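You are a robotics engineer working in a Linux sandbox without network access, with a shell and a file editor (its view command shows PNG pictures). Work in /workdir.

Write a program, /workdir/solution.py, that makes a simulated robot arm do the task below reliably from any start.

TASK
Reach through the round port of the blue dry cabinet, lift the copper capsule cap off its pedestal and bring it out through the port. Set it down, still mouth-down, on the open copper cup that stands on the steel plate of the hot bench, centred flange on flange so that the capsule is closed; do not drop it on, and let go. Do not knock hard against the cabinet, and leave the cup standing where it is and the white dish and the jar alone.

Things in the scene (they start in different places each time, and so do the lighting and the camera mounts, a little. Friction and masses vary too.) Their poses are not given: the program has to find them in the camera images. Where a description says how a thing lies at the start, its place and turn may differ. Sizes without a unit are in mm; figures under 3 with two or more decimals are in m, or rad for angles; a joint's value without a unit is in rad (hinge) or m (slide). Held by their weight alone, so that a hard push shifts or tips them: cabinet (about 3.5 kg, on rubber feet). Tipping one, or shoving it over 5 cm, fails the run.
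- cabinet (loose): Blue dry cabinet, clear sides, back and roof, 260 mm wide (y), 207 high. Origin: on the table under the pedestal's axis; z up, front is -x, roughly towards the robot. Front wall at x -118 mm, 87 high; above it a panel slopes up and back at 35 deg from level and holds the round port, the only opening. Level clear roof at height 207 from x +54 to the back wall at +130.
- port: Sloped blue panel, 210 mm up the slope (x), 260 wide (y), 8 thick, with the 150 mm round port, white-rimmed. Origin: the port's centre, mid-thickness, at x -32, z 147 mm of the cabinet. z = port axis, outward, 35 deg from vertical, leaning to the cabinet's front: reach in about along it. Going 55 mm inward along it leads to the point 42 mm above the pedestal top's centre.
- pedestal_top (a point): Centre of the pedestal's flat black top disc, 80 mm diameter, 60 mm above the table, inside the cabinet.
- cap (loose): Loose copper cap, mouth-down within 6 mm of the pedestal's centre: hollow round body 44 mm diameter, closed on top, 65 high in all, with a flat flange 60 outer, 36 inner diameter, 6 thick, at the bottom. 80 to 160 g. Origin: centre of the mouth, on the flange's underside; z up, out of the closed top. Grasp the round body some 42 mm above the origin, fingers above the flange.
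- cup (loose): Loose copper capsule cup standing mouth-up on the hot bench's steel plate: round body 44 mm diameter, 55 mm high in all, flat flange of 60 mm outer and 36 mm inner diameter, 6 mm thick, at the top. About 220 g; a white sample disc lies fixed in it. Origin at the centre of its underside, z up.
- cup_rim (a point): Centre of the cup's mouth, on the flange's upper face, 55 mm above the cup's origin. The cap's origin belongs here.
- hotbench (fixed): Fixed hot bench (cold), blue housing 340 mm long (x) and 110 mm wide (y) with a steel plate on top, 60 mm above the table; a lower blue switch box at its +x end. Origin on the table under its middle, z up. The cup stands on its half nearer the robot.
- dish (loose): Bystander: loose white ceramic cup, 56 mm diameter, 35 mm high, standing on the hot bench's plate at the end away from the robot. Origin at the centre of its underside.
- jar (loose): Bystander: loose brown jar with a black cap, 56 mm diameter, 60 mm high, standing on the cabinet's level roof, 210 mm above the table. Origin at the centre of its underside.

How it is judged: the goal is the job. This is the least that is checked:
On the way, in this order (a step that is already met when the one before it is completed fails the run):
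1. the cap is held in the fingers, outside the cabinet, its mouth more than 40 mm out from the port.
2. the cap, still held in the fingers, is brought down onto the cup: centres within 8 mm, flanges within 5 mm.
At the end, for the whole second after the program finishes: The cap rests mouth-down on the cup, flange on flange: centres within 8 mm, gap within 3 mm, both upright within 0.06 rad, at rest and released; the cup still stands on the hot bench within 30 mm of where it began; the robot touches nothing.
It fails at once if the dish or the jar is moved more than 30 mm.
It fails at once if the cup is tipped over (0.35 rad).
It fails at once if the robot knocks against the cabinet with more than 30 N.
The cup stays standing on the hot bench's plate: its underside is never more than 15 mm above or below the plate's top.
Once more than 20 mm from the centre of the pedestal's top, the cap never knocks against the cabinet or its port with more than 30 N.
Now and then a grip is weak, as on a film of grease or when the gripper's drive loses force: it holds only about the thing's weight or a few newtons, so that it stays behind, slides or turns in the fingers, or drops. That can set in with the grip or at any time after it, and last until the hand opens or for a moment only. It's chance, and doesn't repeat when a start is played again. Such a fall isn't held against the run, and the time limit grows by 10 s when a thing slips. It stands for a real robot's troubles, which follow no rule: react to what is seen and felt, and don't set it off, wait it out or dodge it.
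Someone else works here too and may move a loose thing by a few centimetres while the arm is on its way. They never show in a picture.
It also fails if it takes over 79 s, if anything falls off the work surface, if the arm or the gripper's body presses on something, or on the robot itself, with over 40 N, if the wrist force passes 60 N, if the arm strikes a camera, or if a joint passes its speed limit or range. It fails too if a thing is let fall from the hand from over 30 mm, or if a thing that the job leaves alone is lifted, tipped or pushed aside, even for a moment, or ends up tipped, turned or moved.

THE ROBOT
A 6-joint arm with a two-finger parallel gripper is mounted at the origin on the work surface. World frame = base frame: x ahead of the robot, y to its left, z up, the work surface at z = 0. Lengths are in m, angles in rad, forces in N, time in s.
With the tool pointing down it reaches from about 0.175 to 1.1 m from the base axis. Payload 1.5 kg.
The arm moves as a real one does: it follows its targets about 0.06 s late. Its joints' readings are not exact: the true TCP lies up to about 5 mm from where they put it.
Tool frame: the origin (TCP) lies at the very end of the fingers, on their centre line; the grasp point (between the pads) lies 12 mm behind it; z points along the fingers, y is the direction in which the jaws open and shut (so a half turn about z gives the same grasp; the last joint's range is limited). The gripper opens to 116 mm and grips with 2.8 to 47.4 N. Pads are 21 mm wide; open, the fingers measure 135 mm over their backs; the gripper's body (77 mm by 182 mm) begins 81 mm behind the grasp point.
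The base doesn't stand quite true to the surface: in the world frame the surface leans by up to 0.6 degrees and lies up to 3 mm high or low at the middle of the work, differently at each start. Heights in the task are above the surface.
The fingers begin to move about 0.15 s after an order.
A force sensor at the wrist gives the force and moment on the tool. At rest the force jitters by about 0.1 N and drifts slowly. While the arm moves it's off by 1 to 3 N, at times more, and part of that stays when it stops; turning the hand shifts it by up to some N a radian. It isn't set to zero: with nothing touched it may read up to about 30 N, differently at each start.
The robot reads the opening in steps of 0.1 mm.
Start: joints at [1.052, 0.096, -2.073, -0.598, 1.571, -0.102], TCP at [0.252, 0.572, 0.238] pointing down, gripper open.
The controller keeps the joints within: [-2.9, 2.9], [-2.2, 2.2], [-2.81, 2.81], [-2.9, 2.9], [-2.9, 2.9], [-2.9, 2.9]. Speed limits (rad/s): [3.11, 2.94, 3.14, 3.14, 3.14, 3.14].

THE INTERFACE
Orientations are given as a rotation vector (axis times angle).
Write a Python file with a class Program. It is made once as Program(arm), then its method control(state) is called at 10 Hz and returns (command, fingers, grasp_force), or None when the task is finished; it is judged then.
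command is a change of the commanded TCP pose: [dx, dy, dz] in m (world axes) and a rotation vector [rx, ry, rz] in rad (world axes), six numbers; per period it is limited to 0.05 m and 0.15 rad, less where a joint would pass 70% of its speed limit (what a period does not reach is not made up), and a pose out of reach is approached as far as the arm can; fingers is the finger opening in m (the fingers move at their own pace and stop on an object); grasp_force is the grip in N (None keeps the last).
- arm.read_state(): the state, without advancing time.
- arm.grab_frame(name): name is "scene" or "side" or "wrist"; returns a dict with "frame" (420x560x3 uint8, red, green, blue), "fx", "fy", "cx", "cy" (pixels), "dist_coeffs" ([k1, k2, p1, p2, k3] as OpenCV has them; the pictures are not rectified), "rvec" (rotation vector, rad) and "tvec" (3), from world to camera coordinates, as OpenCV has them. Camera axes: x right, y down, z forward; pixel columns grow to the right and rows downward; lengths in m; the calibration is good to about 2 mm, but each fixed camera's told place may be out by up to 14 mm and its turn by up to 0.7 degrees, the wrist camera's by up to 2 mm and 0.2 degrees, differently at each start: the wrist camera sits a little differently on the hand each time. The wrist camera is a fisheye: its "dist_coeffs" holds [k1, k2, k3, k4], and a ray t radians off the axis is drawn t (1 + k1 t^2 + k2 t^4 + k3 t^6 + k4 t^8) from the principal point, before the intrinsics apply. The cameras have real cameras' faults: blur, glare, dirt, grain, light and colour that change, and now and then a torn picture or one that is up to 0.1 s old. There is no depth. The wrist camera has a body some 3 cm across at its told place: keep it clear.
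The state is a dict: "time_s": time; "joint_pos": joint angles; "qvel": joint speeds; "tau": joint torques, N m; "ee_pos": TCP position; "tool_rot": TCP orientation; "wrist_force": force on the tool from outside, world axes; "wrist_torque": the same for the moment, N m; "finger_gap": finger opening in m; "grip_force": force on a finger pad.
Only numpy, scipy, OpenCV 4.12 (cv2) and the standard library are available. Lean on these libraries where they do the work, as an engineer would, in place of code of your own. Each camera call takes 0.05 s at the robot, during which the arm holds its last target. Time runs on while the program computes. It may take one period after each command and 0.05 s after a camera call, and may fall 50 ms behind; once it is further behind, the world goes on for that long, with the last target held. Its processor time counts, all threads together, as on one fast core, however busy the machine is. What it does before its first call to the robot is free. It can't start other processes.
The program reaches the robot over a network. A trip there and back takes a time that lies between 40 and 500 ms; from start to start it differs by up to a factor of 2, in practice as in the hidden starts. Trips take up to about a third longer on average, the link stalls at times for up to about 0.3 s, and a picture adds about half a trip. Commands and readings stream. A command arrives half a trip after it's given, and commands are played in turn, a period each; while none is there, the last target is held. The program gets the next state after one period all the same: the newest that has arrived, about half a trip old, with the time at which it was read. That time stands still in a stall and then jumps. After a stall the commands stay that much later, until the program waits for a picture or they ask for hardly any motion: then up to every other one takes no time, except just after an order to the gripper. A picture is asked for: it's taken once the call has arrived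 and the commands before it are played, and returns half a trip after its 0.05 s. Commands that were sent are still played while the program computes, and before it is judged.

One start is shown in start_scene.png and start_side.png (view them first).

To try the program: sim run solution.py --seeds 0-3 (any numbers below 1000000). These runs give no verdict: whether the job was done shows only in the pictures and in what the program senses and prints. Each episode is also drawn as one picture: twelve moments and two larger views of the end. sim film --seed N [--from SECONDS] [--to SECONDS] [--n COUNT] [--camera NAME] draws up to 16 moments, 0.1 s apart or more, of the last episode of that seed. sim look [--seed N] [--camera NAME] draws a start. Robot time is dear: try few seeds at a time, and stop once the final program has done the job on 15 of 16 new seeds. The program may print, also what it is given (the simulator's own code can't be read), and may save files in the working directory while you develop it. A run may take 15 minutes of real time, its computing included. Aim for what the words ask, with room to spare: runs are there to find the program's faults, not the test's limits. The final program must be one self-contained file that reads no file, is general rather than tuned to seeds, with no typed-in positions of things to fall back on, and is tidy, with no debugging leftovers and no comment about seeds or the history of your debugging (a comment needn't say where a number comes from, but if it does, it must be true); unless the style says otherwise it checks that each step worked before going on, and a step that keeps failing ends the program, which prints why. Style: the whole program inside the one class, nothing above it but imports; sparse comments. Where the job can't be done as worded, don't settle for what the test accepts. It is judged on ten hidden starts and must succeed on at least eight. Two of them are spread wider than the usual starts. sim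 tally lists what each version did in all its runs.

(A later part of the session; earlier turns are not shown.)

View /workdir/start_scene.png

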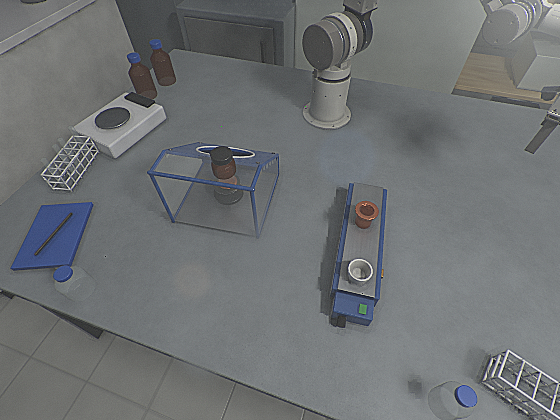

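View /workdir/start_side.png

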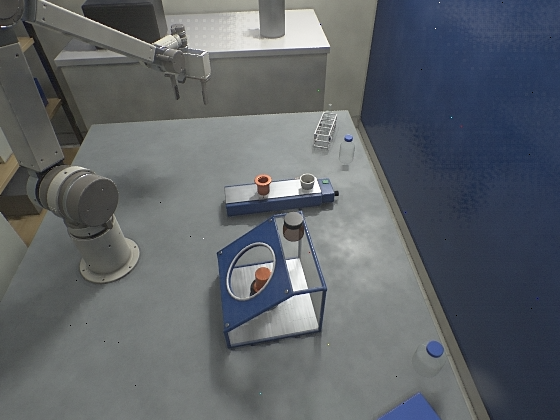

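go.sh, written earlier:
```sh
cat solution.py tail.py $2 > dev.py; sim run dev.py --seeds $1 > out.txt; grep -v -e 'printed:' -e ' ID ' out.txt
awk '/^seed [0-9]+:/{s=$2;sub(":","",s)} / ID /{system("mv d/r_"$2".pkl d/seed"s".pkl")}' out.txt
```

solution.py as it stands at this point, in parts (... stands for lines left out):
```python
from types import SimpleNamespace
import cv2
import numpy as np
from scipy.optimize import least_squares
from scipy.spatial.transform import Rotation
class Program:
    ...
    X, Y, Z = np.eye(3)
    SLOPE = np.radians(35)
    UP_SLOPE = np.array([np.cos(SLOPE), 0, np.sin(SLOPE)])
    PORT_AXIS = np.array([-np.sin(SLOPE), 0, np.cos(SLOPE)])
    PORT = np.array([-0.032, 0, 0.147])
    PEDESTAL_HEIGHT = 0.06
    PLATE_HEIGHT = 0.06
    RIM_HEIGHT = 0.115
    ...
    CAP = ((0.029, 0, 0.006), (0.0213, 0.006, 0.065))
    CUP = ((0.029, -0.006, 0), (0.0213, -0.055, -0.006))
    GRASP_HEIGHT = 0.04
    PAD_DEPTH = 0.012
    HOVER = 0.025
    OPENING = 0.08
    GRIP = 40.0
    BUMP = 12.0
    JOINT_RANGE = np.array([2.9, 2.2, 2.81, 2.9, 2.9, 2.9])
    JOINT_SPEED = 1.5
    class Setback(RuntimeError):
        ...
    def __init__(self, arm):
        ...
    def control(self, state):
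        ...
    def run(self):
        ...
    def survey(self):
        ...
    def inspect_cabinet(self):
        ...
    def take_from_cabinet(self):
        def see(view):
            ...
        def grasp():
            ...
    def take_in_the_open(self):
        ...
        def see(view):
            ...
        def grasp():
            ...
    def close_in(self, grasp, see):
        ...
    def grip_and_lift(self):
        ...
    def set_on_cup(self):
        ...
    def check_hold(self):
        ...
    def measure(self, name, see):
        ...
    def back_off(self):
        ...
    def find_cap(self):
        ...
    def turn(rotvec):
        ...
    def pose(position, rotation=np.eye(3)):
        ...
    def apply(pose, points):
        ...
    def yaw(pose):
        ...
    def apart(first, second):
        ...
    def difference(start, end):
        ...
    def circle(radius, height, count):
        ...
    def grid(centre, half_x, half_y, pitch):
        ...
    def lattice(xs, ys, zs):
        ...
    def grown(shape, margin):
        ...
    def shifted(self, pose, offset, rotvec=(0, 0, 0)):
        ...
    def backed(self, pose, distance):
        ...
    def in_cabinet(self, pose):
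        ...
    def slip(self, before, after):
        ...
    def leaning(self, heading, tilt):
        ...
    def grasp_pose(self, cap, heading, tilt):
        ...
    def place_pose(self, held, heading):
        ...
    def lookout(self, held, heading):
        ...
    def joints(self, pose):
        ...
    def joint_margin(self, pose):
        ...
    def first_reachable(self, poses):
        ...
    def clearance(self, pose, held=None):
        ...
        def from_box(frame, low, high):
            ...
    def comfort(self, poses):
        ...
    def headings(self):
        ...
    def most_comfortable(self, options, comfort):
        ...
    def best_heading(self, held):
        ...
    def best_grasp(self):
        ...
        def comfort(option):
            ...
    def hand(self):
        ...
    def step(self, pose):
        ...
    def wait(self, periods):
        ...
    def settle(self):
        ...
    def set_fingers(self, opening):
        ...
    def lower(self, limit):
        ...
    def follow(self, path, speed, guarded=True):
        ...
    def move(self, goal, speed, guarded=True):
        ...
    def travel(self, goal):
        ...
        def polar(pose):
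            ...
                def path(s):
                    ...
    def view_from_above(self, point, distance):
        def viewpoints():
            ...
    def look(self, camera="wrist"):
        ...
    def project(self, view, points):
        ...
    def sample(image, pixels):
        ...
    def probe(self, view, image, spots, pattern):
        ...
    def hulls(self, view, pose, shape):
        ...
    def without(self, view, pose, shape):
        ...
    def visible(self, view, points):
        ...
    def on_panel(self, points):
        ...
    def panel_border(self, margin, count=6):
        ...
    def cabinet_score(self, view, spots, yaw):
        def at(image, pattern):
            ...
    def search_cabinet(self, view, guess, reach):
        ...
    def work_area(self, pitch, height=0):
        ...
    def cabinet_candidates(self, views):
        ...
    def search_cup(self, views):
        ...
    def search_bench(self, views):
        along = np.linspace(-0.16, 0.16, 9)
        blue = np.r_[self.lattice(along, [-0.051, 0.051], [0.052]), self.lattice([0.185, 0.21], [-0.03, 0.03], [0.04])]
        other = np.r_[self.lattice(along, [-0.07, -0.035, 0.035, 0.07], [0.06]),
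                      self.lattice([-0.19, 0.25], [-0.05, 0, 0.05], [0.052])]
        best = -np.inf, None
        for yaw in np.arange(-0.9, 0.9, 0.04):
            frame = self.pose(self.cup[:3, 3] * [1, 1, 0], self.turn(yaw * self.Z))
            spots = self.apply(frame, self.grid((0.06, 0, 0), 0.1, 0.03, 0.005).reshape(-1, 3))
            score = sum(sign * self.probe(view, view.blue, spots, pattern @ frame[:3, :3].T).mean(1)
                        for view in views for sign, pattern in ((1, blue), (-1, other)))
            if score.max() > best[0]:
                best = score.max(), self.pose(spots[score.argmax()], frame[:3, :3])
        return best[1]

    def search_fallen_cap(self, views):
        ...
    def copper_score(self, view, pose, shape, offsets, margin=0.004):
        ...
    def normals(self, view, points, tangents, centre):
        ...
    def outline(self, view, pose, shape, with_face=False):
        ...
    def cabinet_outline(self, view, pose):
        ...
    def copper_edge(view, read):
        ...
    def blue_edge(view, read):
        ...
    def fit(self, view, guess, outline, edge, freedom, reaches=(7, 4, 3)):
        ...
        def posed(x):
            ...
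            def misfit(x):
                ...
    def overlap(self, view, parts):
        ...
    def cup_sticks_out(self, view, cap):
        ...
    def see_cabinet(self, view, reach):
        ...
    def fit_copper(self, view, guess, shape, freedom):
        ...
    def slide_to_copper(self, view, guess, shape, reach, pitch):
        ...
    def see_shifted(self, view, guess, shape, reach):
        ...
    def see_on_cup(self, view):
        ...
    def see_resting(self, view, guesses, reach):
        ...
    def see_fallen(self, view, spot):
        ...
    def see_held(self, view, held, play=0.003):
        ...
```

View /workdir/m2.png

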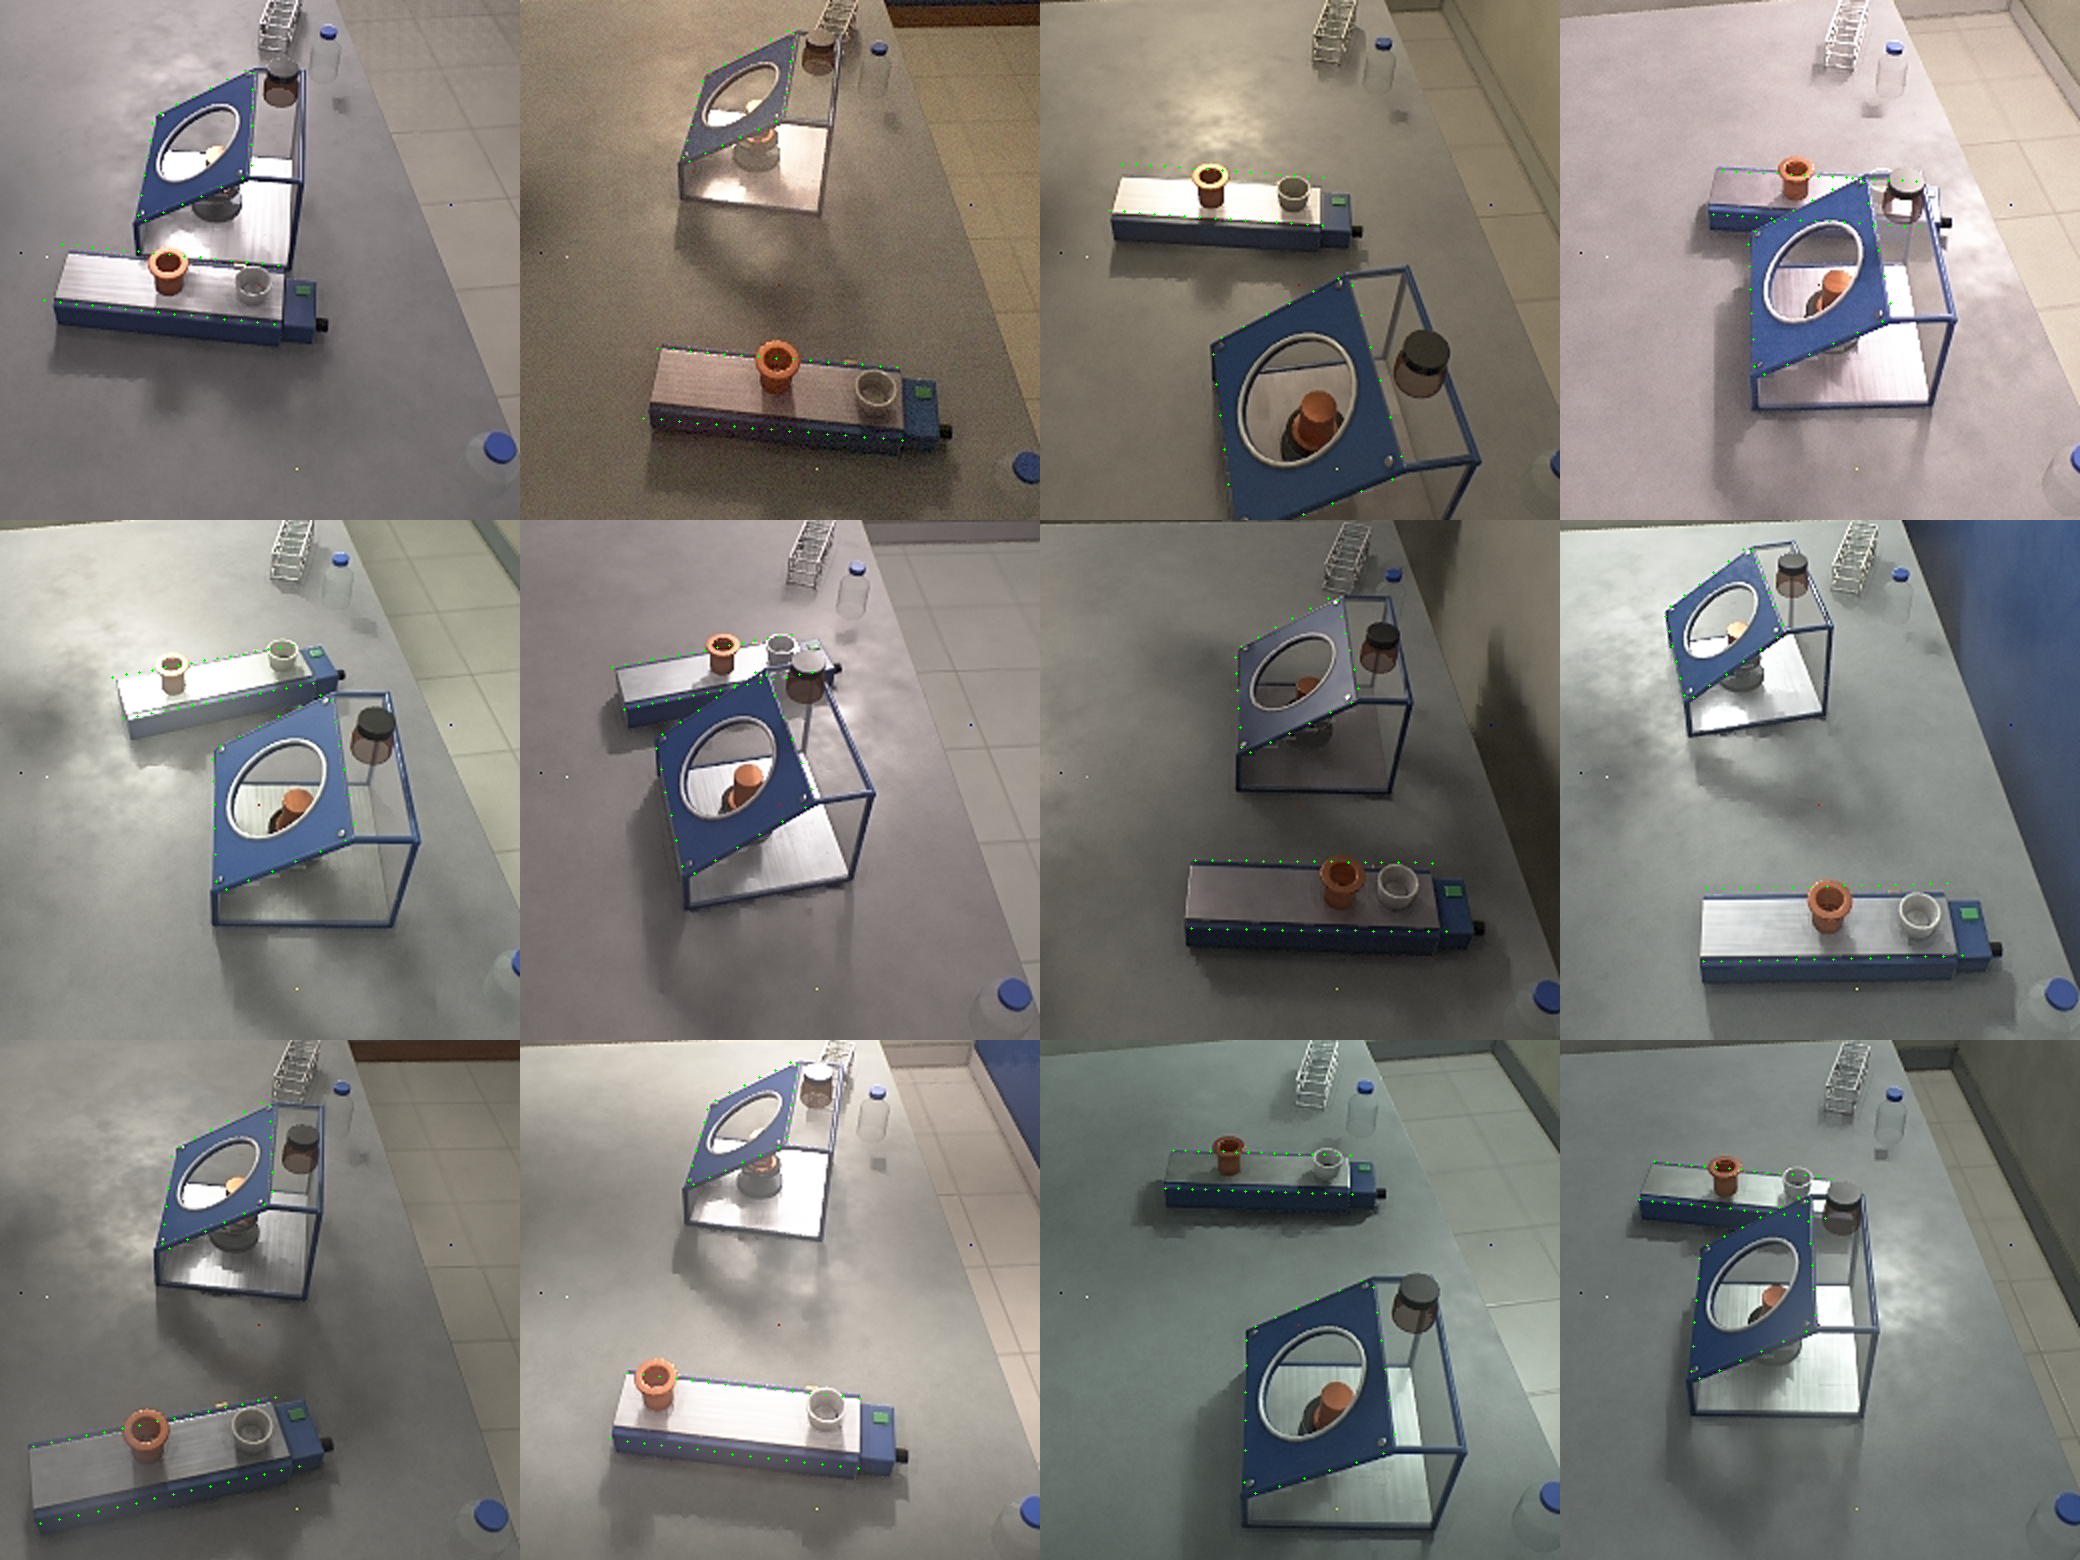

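```bash
cd /workdir; sed -i '/self.dbg/d; s/self.grid((0.06, 0, 0), 0.1, 0.03, 0.005)/self.grid((0.045, 0, 0), 0.11, 0.03, 0.005)/' solution.py; bash go.sh 0,1,6,8,9,10,11,12
```

```text
seed 0: ran (25.24 s, 1.06 s of it while the program computed)
  peaks (forces smoothed over 0.04 s; joint_speed as a share of its limit): {'wrist_N': 6.03, 'joint_speed': 0.22}
    4.4 cab [ 0.6159  0.1621 -0.0006] -0.250 sh 0.88
    6.7 cab [ 0.6159  0.1628 -0.0004] -0.248 sh 0.77
    6.7 cap [0.6197 0.1645 0.0606] sh 0.80
    8.1 cab [ 0.6161  0.163  -0.0004] -0.245 sh 0.72
    8.1 cap [0.6193 0.1647 0.0618] sh 0.95
    10.0 cap [0.6192 0.1648 0.0625] sh 0.91
    11.2 held [-0.0002  0.0011 -0.0121] tilt 0.001 sh 0.93 gap 0.0428 F 40.0 [ 9.8066  1.0503 -9.7642]
    12.2 held [-0.      0.0011 -0.0122] tilt 0.001 sh 0.92 gap 0.0428 F 40.0 [ 10.2187   1.3363 -11.3863]
    16.0 held [-0.0003  0.0014 -0.0121] tilt 0.001 sh 0.74 gap 0.0428 F 40.0 [ 10.223    1.3947 -11.2111]
    16.5 cup [ 0.6394 -0.1836  0.1144] sh 0.71
    18.8 held [-0.001   0.0012 -0.012 ] tilt 0.001 sh 0.80 gap 0.0428 F 40.0 [ 10.0185   1.3935 -11.2311]
    lower True 0.0085
    21.3 held [-0.0001  0.0014 -0.0124] tilt 0.001 sh 0.80 gap 0.0428 F 40.0 [ 8.694   1.9558 -4.4836]
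    23.8 cap [ 0.642  -0.184   0.1117] sh 0.66
    23.8 cup [ 0.6395 -0.1838  0.1175] sh 0.47
    The capsule is closed.
seed 1: ran (45.56 s, 2.29 s of it while the program computed)
  peaks (forces smoothed over 0.04 s; joint_speed as a share of its limit): {'wrist_N': 6.09, 'joint_speed': 0.37}
    6.5 cab [ 0.4959 -0.3002 -0.0029] 0.220 sh 0.73
    8.5 cab [ 0.4962 -0.3    -0.0032] 0.219 sh 0.84
    8.5 cap [ 0.4919 -0.2987  0.0569] sh 0.96
    9.7 cab [ 0.4963 -0.3001 -0.0032] 0.221 sh 0.72
    9.7 cap [ 0.4918 -0.2988  0.057 ] sh 0.91
    11.3 cap [ 0.4917 -0.2991  0.0578] sh 0.78
    12.2 held [-0.0006 -0.0008 -0.0118] tilt 0.001 sh 0.63 gap 0.0429 F 39.9 [-4.9726 -9.6309 -4.9747]
    13.1 held [ 0.0002  0.0002 -0.0125] tilt 0.001 sh 0.68 gap 0.0429 F 39.9 [-5.1151 -9.303  -7.2429]
    18.2 held [ 0.0009 -0.0009 -0.0078] tilt -0.120 sh 0.78 gap 0.0429 F 39.9 [-5.1015 -9.6543 -7.0721]
    19.4 cup [0.561  0.1489 0.1156] sh 0.80
    21.3 held [ 0.0001 -0.0007 -0.0071] tilt -0.120 sh 0.78 gap 0.0429 F 39.9 [-4.7731 -9.5407 -6.7748]
    lower True 0.0130
    24.6 held [ 0.0004 -0.0007 -0.0078] tilt -0.120 sh 0.72 gap 0.0429 F 39.9 [-5.6825 -9.7676 -0.2278]
    26.7 cap [0.5549 0.1475 0.113 ] sh 0.75
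    26.7 cup [0.5537 0.1472 0.1208] sh 0.56
    Try 1 failed: the cap rests off centre
    29.2 cap [0.5537 0.1476 0.1157] sh 0.72
    29.2 cup [0.5529 0.1474 0.1227] sh 0.73
    grasp (np.float64(0.2207180360092803), np.float64(0.6108652381980153))
    30.1 resting [0.5536 0.1478 0.1162] [0. 0. 1.] sh 0.69
    31.0 resting [0.5544 0.1476 0.1149] [0. 0. 1.] sh 0.64
    32.5 cap [0.5538 0.1473 0.1163] sh 0.63
    33.6 held [-0.0003 -0.0008 -0.0036] tilt -0.118 sh 0.73 gap 0.0428 F 40.0 [-5.2475 -9.6237 -5.4933]
    34.6 held [ 0.0001 -0.0008 -0.0033] tilt -0.118 sh 0.74 gap 0.0428 F 40.0 [-5.2484 -9.7394 -6.786 ]
    35.9 held [-0.0025 -0.0023 -0.0036] tilt -0.118 sh 0.79 gap 0.0428 F 40.0 [-4.9641 -9.2152 -6.5915]
    36.5 cup [0.5617 0.1493 0.1147] sh 0.73
    38.7 held [-0.0012 -0.0009 -0.0024] tilt -0.118 sh 0.80 gap 0.0428 F 40.0 [-4.6947 -9.5923 -6.6987]
    lower True 0.0130
    41.9 held [-0.0009 -0.001  -0.0027] tilt -0.118 sh 0.76 gap 0.0428 F 40.0 [-5.4609 -9.5497 -0.6237]
    44.1 cap [0.5578 0.1472 0.1136] sh 0.71
    44.1 cup [0.5571 0.1469 0.1187] sh 0.60
    The capsule is closed.
seed 6: ran (23.27 s, 1.07 s of it while the program computed)
  peaks (forces smoothed over 0.04 s; joint_speed as a share of its limit): {'wrist_N': 4.71, 'joint_speed': 0.22}
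    4.3 cab [ 0.6526  0.1084 -0.0007] -0.063 sh 0.85
    6.4 cab [ 0.6529  0.1093 -0.001 ] -0.071 sh 0.72
    6.4 cap [0.6486 0.1059 0.061 ] sh 0.87
    7.6 cab [ 0.6528  0.1095 -0.0008] -0.073 sh 0.67
    7.6 cap [0.6485 0.1059 0.0621] sh 0.81
    9.3 cap [0.6487 0.1059 0.0625] sh 0.89
    10.4 held [-0.0002  0.0012 -0.0118] tilt 0.001 sh 0.86 gap 0.0432 F 40.0 [-1.7442  7.4642  4.4679]
    11.3 held [ 0.0001  0.0012 -0.0118] tilt 0.001 sh 0.85 gap 0.0432 F 40.0 [-1.6528  6.9829  3.1486]
    14.8 held [-0.0006  0.0012 -0.0115] tilt 0.001 sh 0.74 gap 0.0432 F 40.0 [-1.9152  7.3421  3.2084]
    15.2 cup [ 0.6536 -0.2515  0.1137] sh 0.94
    17.3 held [-0.0005  0.0013 -0.0112] tilt 0.001 sh 0.73 gap 0.0432 F 40.0 [-1.8993  7.3348  3.1092]
    lower True 0.0065
    19.3 held [-0.0003  0.0013 -0.0113] tilt 0.001 sh 0.70 gap 0.0432 F 40.0 [-2.2167  7.673   7.6102]
    21.8 cap [ 0.6531 -0.2513  0.1165] sh 0.65
    21.8 cup [ 0.6506 -0.2517  0.123 ] sh 0.68
    The capsule is closed.
seed 8: ran (23.63 s, 1.05 s of it while the program computed)
  peaks (forces smoothed over 0.04 s; joint_speed as a share of its limit): {'wrist_N': 5.8, 'joint_speed': 0.24}
    3.8 cab [ 0.525   0.2751 -0.0038] 0.137 sh 0.84
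    5.9 cab [ 0.525   0.2756 -0.0039] 0.136 sh 0.71
    5.9 cap [0.5243 0.2733 0.0575] sh 0.91
    7.1 cab [ 0.5249  0.276  -0.004 ] 0.131 sh 0.77
    7.1 cap [0.5244 0.2735 0.0579] sh 0.91
    8.7 cap [0.5243 0.2738 0.0585] sh 0.83
    9.7 held [-0.0004 -0.0001 -0.0121] tilt 0.001 sh 0.82 gap 0.0439 F 40.0 [-3.0217  5.9567  3.8205]
    10.5 held [ 0.0005 -0.0003 -0.0127] tilt 0.001 sh 0.82 gap 0.0439 F 40.0 [-2.9835  5.8685  2.5459]
    15.2 held [-0.0005 -0.0001 -0.0126] tilt 0.001 sh 0.76 gap 0.0439 F 40.0 [-2.9949  6.0587  2.5439]
    15.6 cup [ 0.6147 -0.2799  0.1134] sh 0.79
    17.5 held [-0.0001 -0.0001 -0.0132] tilt 0.001 sh 0.87 gap 0.0439 F 40.0 [-2.8286  5.7525  2.7063]
    lower True 0.0090
    20.0 held [-0.     -0.0001 -0.0132] tilt 0.001 sh 0.78 gap 0.0439 F 40.0 [-3.9305  6.8298  9.2961]
    22.2 cap [ 0.6151 -0.2807  0.1131] sh 0.72
    22.2 cup [ 0.6131 -0.2806  0.1173] sh 0.60
    The capsule is closed.
seed 9: ran (26.22 s, 1.5 s of it while the program computed)
  peaks (forces smoothed over 0.04 s; joint_speed as a share of its limit): {'wrist_N': 6.82, 'joint_speed': 0.28}
    5.6 cab [ 0.5918 -0.0857 -0.0033] 0.139 sh 0.70
    7.8 cab [ 0.5918 -0.085  -0.0036] 0.134 sh 0.78
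    7.8 cap [ 0.5907 -0.0856  0.0574] sh 0.91
    9.1 cab [ 0.5915 -0.0851 -0.0037] 0.133 sh 0.73
    9.1 cap [ 0.5903 -0.0857  0.0587] sh 0.88
    10.9 cap [ 0.5901 -0.0857  0.0595] sh 0.88
    12.0 held [-0.0003  0.0016 -0.0124] tilt 0.001 sh 0.82 gap 0.0433 F 40.0 [-7.4637 -5.4449 -6.3348]
    13.0 held [-0.0003  0.0016 -0.0119] tilt 0.001 sh 0.74 gap 0.0433 F 40.0 [-7.2421 -5.6125 -8.0248]
    16.4 held [-0.0021  0.0014 -0.0099] tilt 0.028 sh 0.88 gap 0.0433 F 40.0 [-7.4512 -5.2097 -8.1439]
    17.0 cup [0.5728 0.2183 0.1117] sh 0.84
    19.3 held [-0.0014  0.0014 -0.0107] tilt 0.028 sh 0.77 gap 0.0433 F 40.0 [-7.3697 -5.5731 -7.8344]
    lower True 0.0105
    22.1 held [-0.0014  0.0013 -0.0112] tilt 0.063 sh 0.83 gap 0.0433 F 40.0 [-8.8427 -6.0708 -0.0266]
    24.7 cap [0.5738 0.2184 0.1115] sh 0.66
    24.7 cup [0.5718 0.2183 0.114 ] sh 0.55
    The capsule is closed.
seed 10: ran (23.68 s, 1.07 s of it while the program computed)
  peaks (forces smoothed over 0.04 s; joint_speed as a share of its limit): {'wrist_N': 8.82, 'joint_speed': 0.37}
    4.0 cab [ 0.6196  0.1461 -0.0024] -0.174 sh 0.74
    6.2 cab [ 0.6208  0.1464 -0.0039] -0.189 sh 0.78
    6.2 cap [0.6241 0.1485 0.0574] sh 0.95
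    7.4 cab [ 0.621   0.1465 -0.0041] -0.188 sh 0.73
    7.4 cap [0.6241 0.1487 0.0579] sh 0.95
    9.1 cap [0.6239 0.1488 0.0585] sh 0.88
    10.1 held [-0.0002 -0.0009 -0.0123] tilt 0.001 sh 0.87 gap 0.0434 F 40.0 [ 5.7408 16.7458  9.23  ]
    11.0 held [ 0.0005 -0.0011 -0.0126] tilt 0.001 sh 0.84 gap 0.0434 F 40.0 [ 6.0588 16.8711  7.8628]
    15.1 held [-0.0005 -0.0013 -0.0124] tilt 0.001 sh 0.66 gap 0.0434 F 40.0 [ 5.1222 17.053   7.7615]
    15.4 cup [ 0.465  -0.2941  0.113 ] sh 0.76
    17.7 held [ 0.0001 -0.0007 -0.0125] tilt 0.001 sh 0.71 gap 0.0434 F 40.0 [ 5.0842 16.8787  7.7831]
    lower True 0.0085
    20.0 held [ 0.0002 -0.0007 -0.0128] tilt 0.001 sh 0.68 gap 0.0434 F 40.0 [ 3.8645 18.0499 17.6118]
    22.2 cap [ 0.4658 -0.2946  0.1128] sh 0.74
    22.2 cup [ 0.4631 -0.2947  0.1192] sh 0.57
    The capsule is closed.
seed 11: ran (26.17 s, 0.97 s of it while the program computed)
  peaks (forces smoothed over 0.04 s; joint_speed as a share of its limit): {'wrist_N': 9.71, 'joint_speed': 0.4}
    4.2 cab [ 0.6068  0.2951 -0.0077] -0.232 sh 0.70
    6.3 cab [ 0.608   0.2961 -0.0093] -0.241 sh 0.59
    6.3 cap [0.6082 0.2947 0.0518] sh 0.89
    7.7 cab [ 0.6074  0.2966 -0.0091] -0.248 sh 0.61
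    7.7 cap [0.6082 0.2951 0.0519] sh 0.85
    9.4 cap [0.6082 0.2954 0.0523] sh 0.82
    10.5 held [-0.0006  0.0009 -0.0118] tilt 0.001 sh 0.79 gap 0.0428 F 39.9 [-10.9459   7.1834  -6.346 ]
    11.5 held [-0.0002  0.0008 -0.0126] tilt 0.001 sh 0.86 gap 0.0428 F 39.9 [-10.7424   6.9937  -8.5055]
    16.5 held [-0.0008  0.0009 -0.0118] tilt 0.001 sh 0.79 gap 0.0428 F 39.9 [-9.981   3.7087 -8.4935]
    17.0 cup [ 0.4166 -0.2115  0.112 ] sh 0.82
    19.1 held [ 0.0002  0.0026 -0.013 ] tilt 0.001 sh 0.76 gap 0.0428 F 39.9 [-10.1746   4.0729  -8.2264]
    lower True 0.0120
    22.3 held [-0.0003  0.0013 -0.0126] tilt 0.001 sh 0.63 gap 0.0428 F 39.9 [-11.8738   4.7072   2.4332]
    24.7 cap [ 0.4181 -0.2124  0.1089] sh 0.78
    24.7 cup [ 0.4162 -0.2132  0.1153] sh 0.53
    The capsule is closed.
seed 12: ran (26.57 s, 0.87 s of it while the program computed)
  peaks (forces smoothed over 0.04 s; joint_speed as a share of its limit): {'wrist_N': 4.38, 'joint_speed': 0.25}
    5.7 cab [ 0.6394 -0.2549  0.0001] -0.159 sh 0.69
    7.8 cab [ 0.6405 -0.2549 -0.0001] -0.165 sh 0.71
    7.8 cap [ 0.6423 -0.2594  0.0604] sh 0.89
    9.1 cab [ 0.6397 -0.2548  0.0003] -0.165 sh 0.73
    9.1 cap [ 0.6423 -0.2592  0.061 ] sh 0.79
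    10.8 cap [ 0.6418 -0.2595  0.0626] sh 0.64
    11.9 held [-0.0002  0.0004 -0.0121] tilt 0.001 sh 0.77 gap 0.0434 F 40.0 [ 4.541  13.2562 -2.8447]
    12.9 held [ 0.      0.0006 -0.0131] tilt 0.001 sh 0.74 gap 0.0434 F 40.0 [ 4.657  13.4638 -4.7429]
    17.2 held [-0.0013  0.0009 -0.0114] tilt 0.001 sh 0.71 gap 0.0434 F 40.0 [ 4.7241 13.111  -4.9648]
    17.6 cup [0.5613 0.2919 0.1148] sh 0.71
    19.9 held [-0.0002  0.0004 -0.0119] tilt 0.001 sh 0.65 gap 0.0434 F 40.0 [ 4.7132 13.2731 -4.7198]
    lower True 0.0110
    22.8 held [-0.0001  0.0003 -0.0121] tilt 0.001 sh 0.60 gap 0.0434 F 40.0 [ 3.7949 12.6033  0.9424]
    25.1 cap [0.56   0.293  0.1171] sh 0.73
    25.1 cup [0.5598 0.2923 0.1188] sh 0.61
    The capsule is closed.
seed 0 drawn, picture: /workdir/pics/film_30_0.png
seed 1 drawn, picture: /workdir/pics/film_30_1.png
seed 6 drawn, picture: /workdir/pics/film_30_6.png
seed 8 drawn, picture: /workdir/pics/film_30_8.png
seed 9 drawn, picture: /workdir/pics/film_30_9.png
seed 10 drawn, picture: /workdir/pics/film_30_10.png
seed 11 drawn, picture: /workdir/pics/film_30_11.png
seed 12 drawn, picture: /workdir/pics/film_30_12.png
8 run
```

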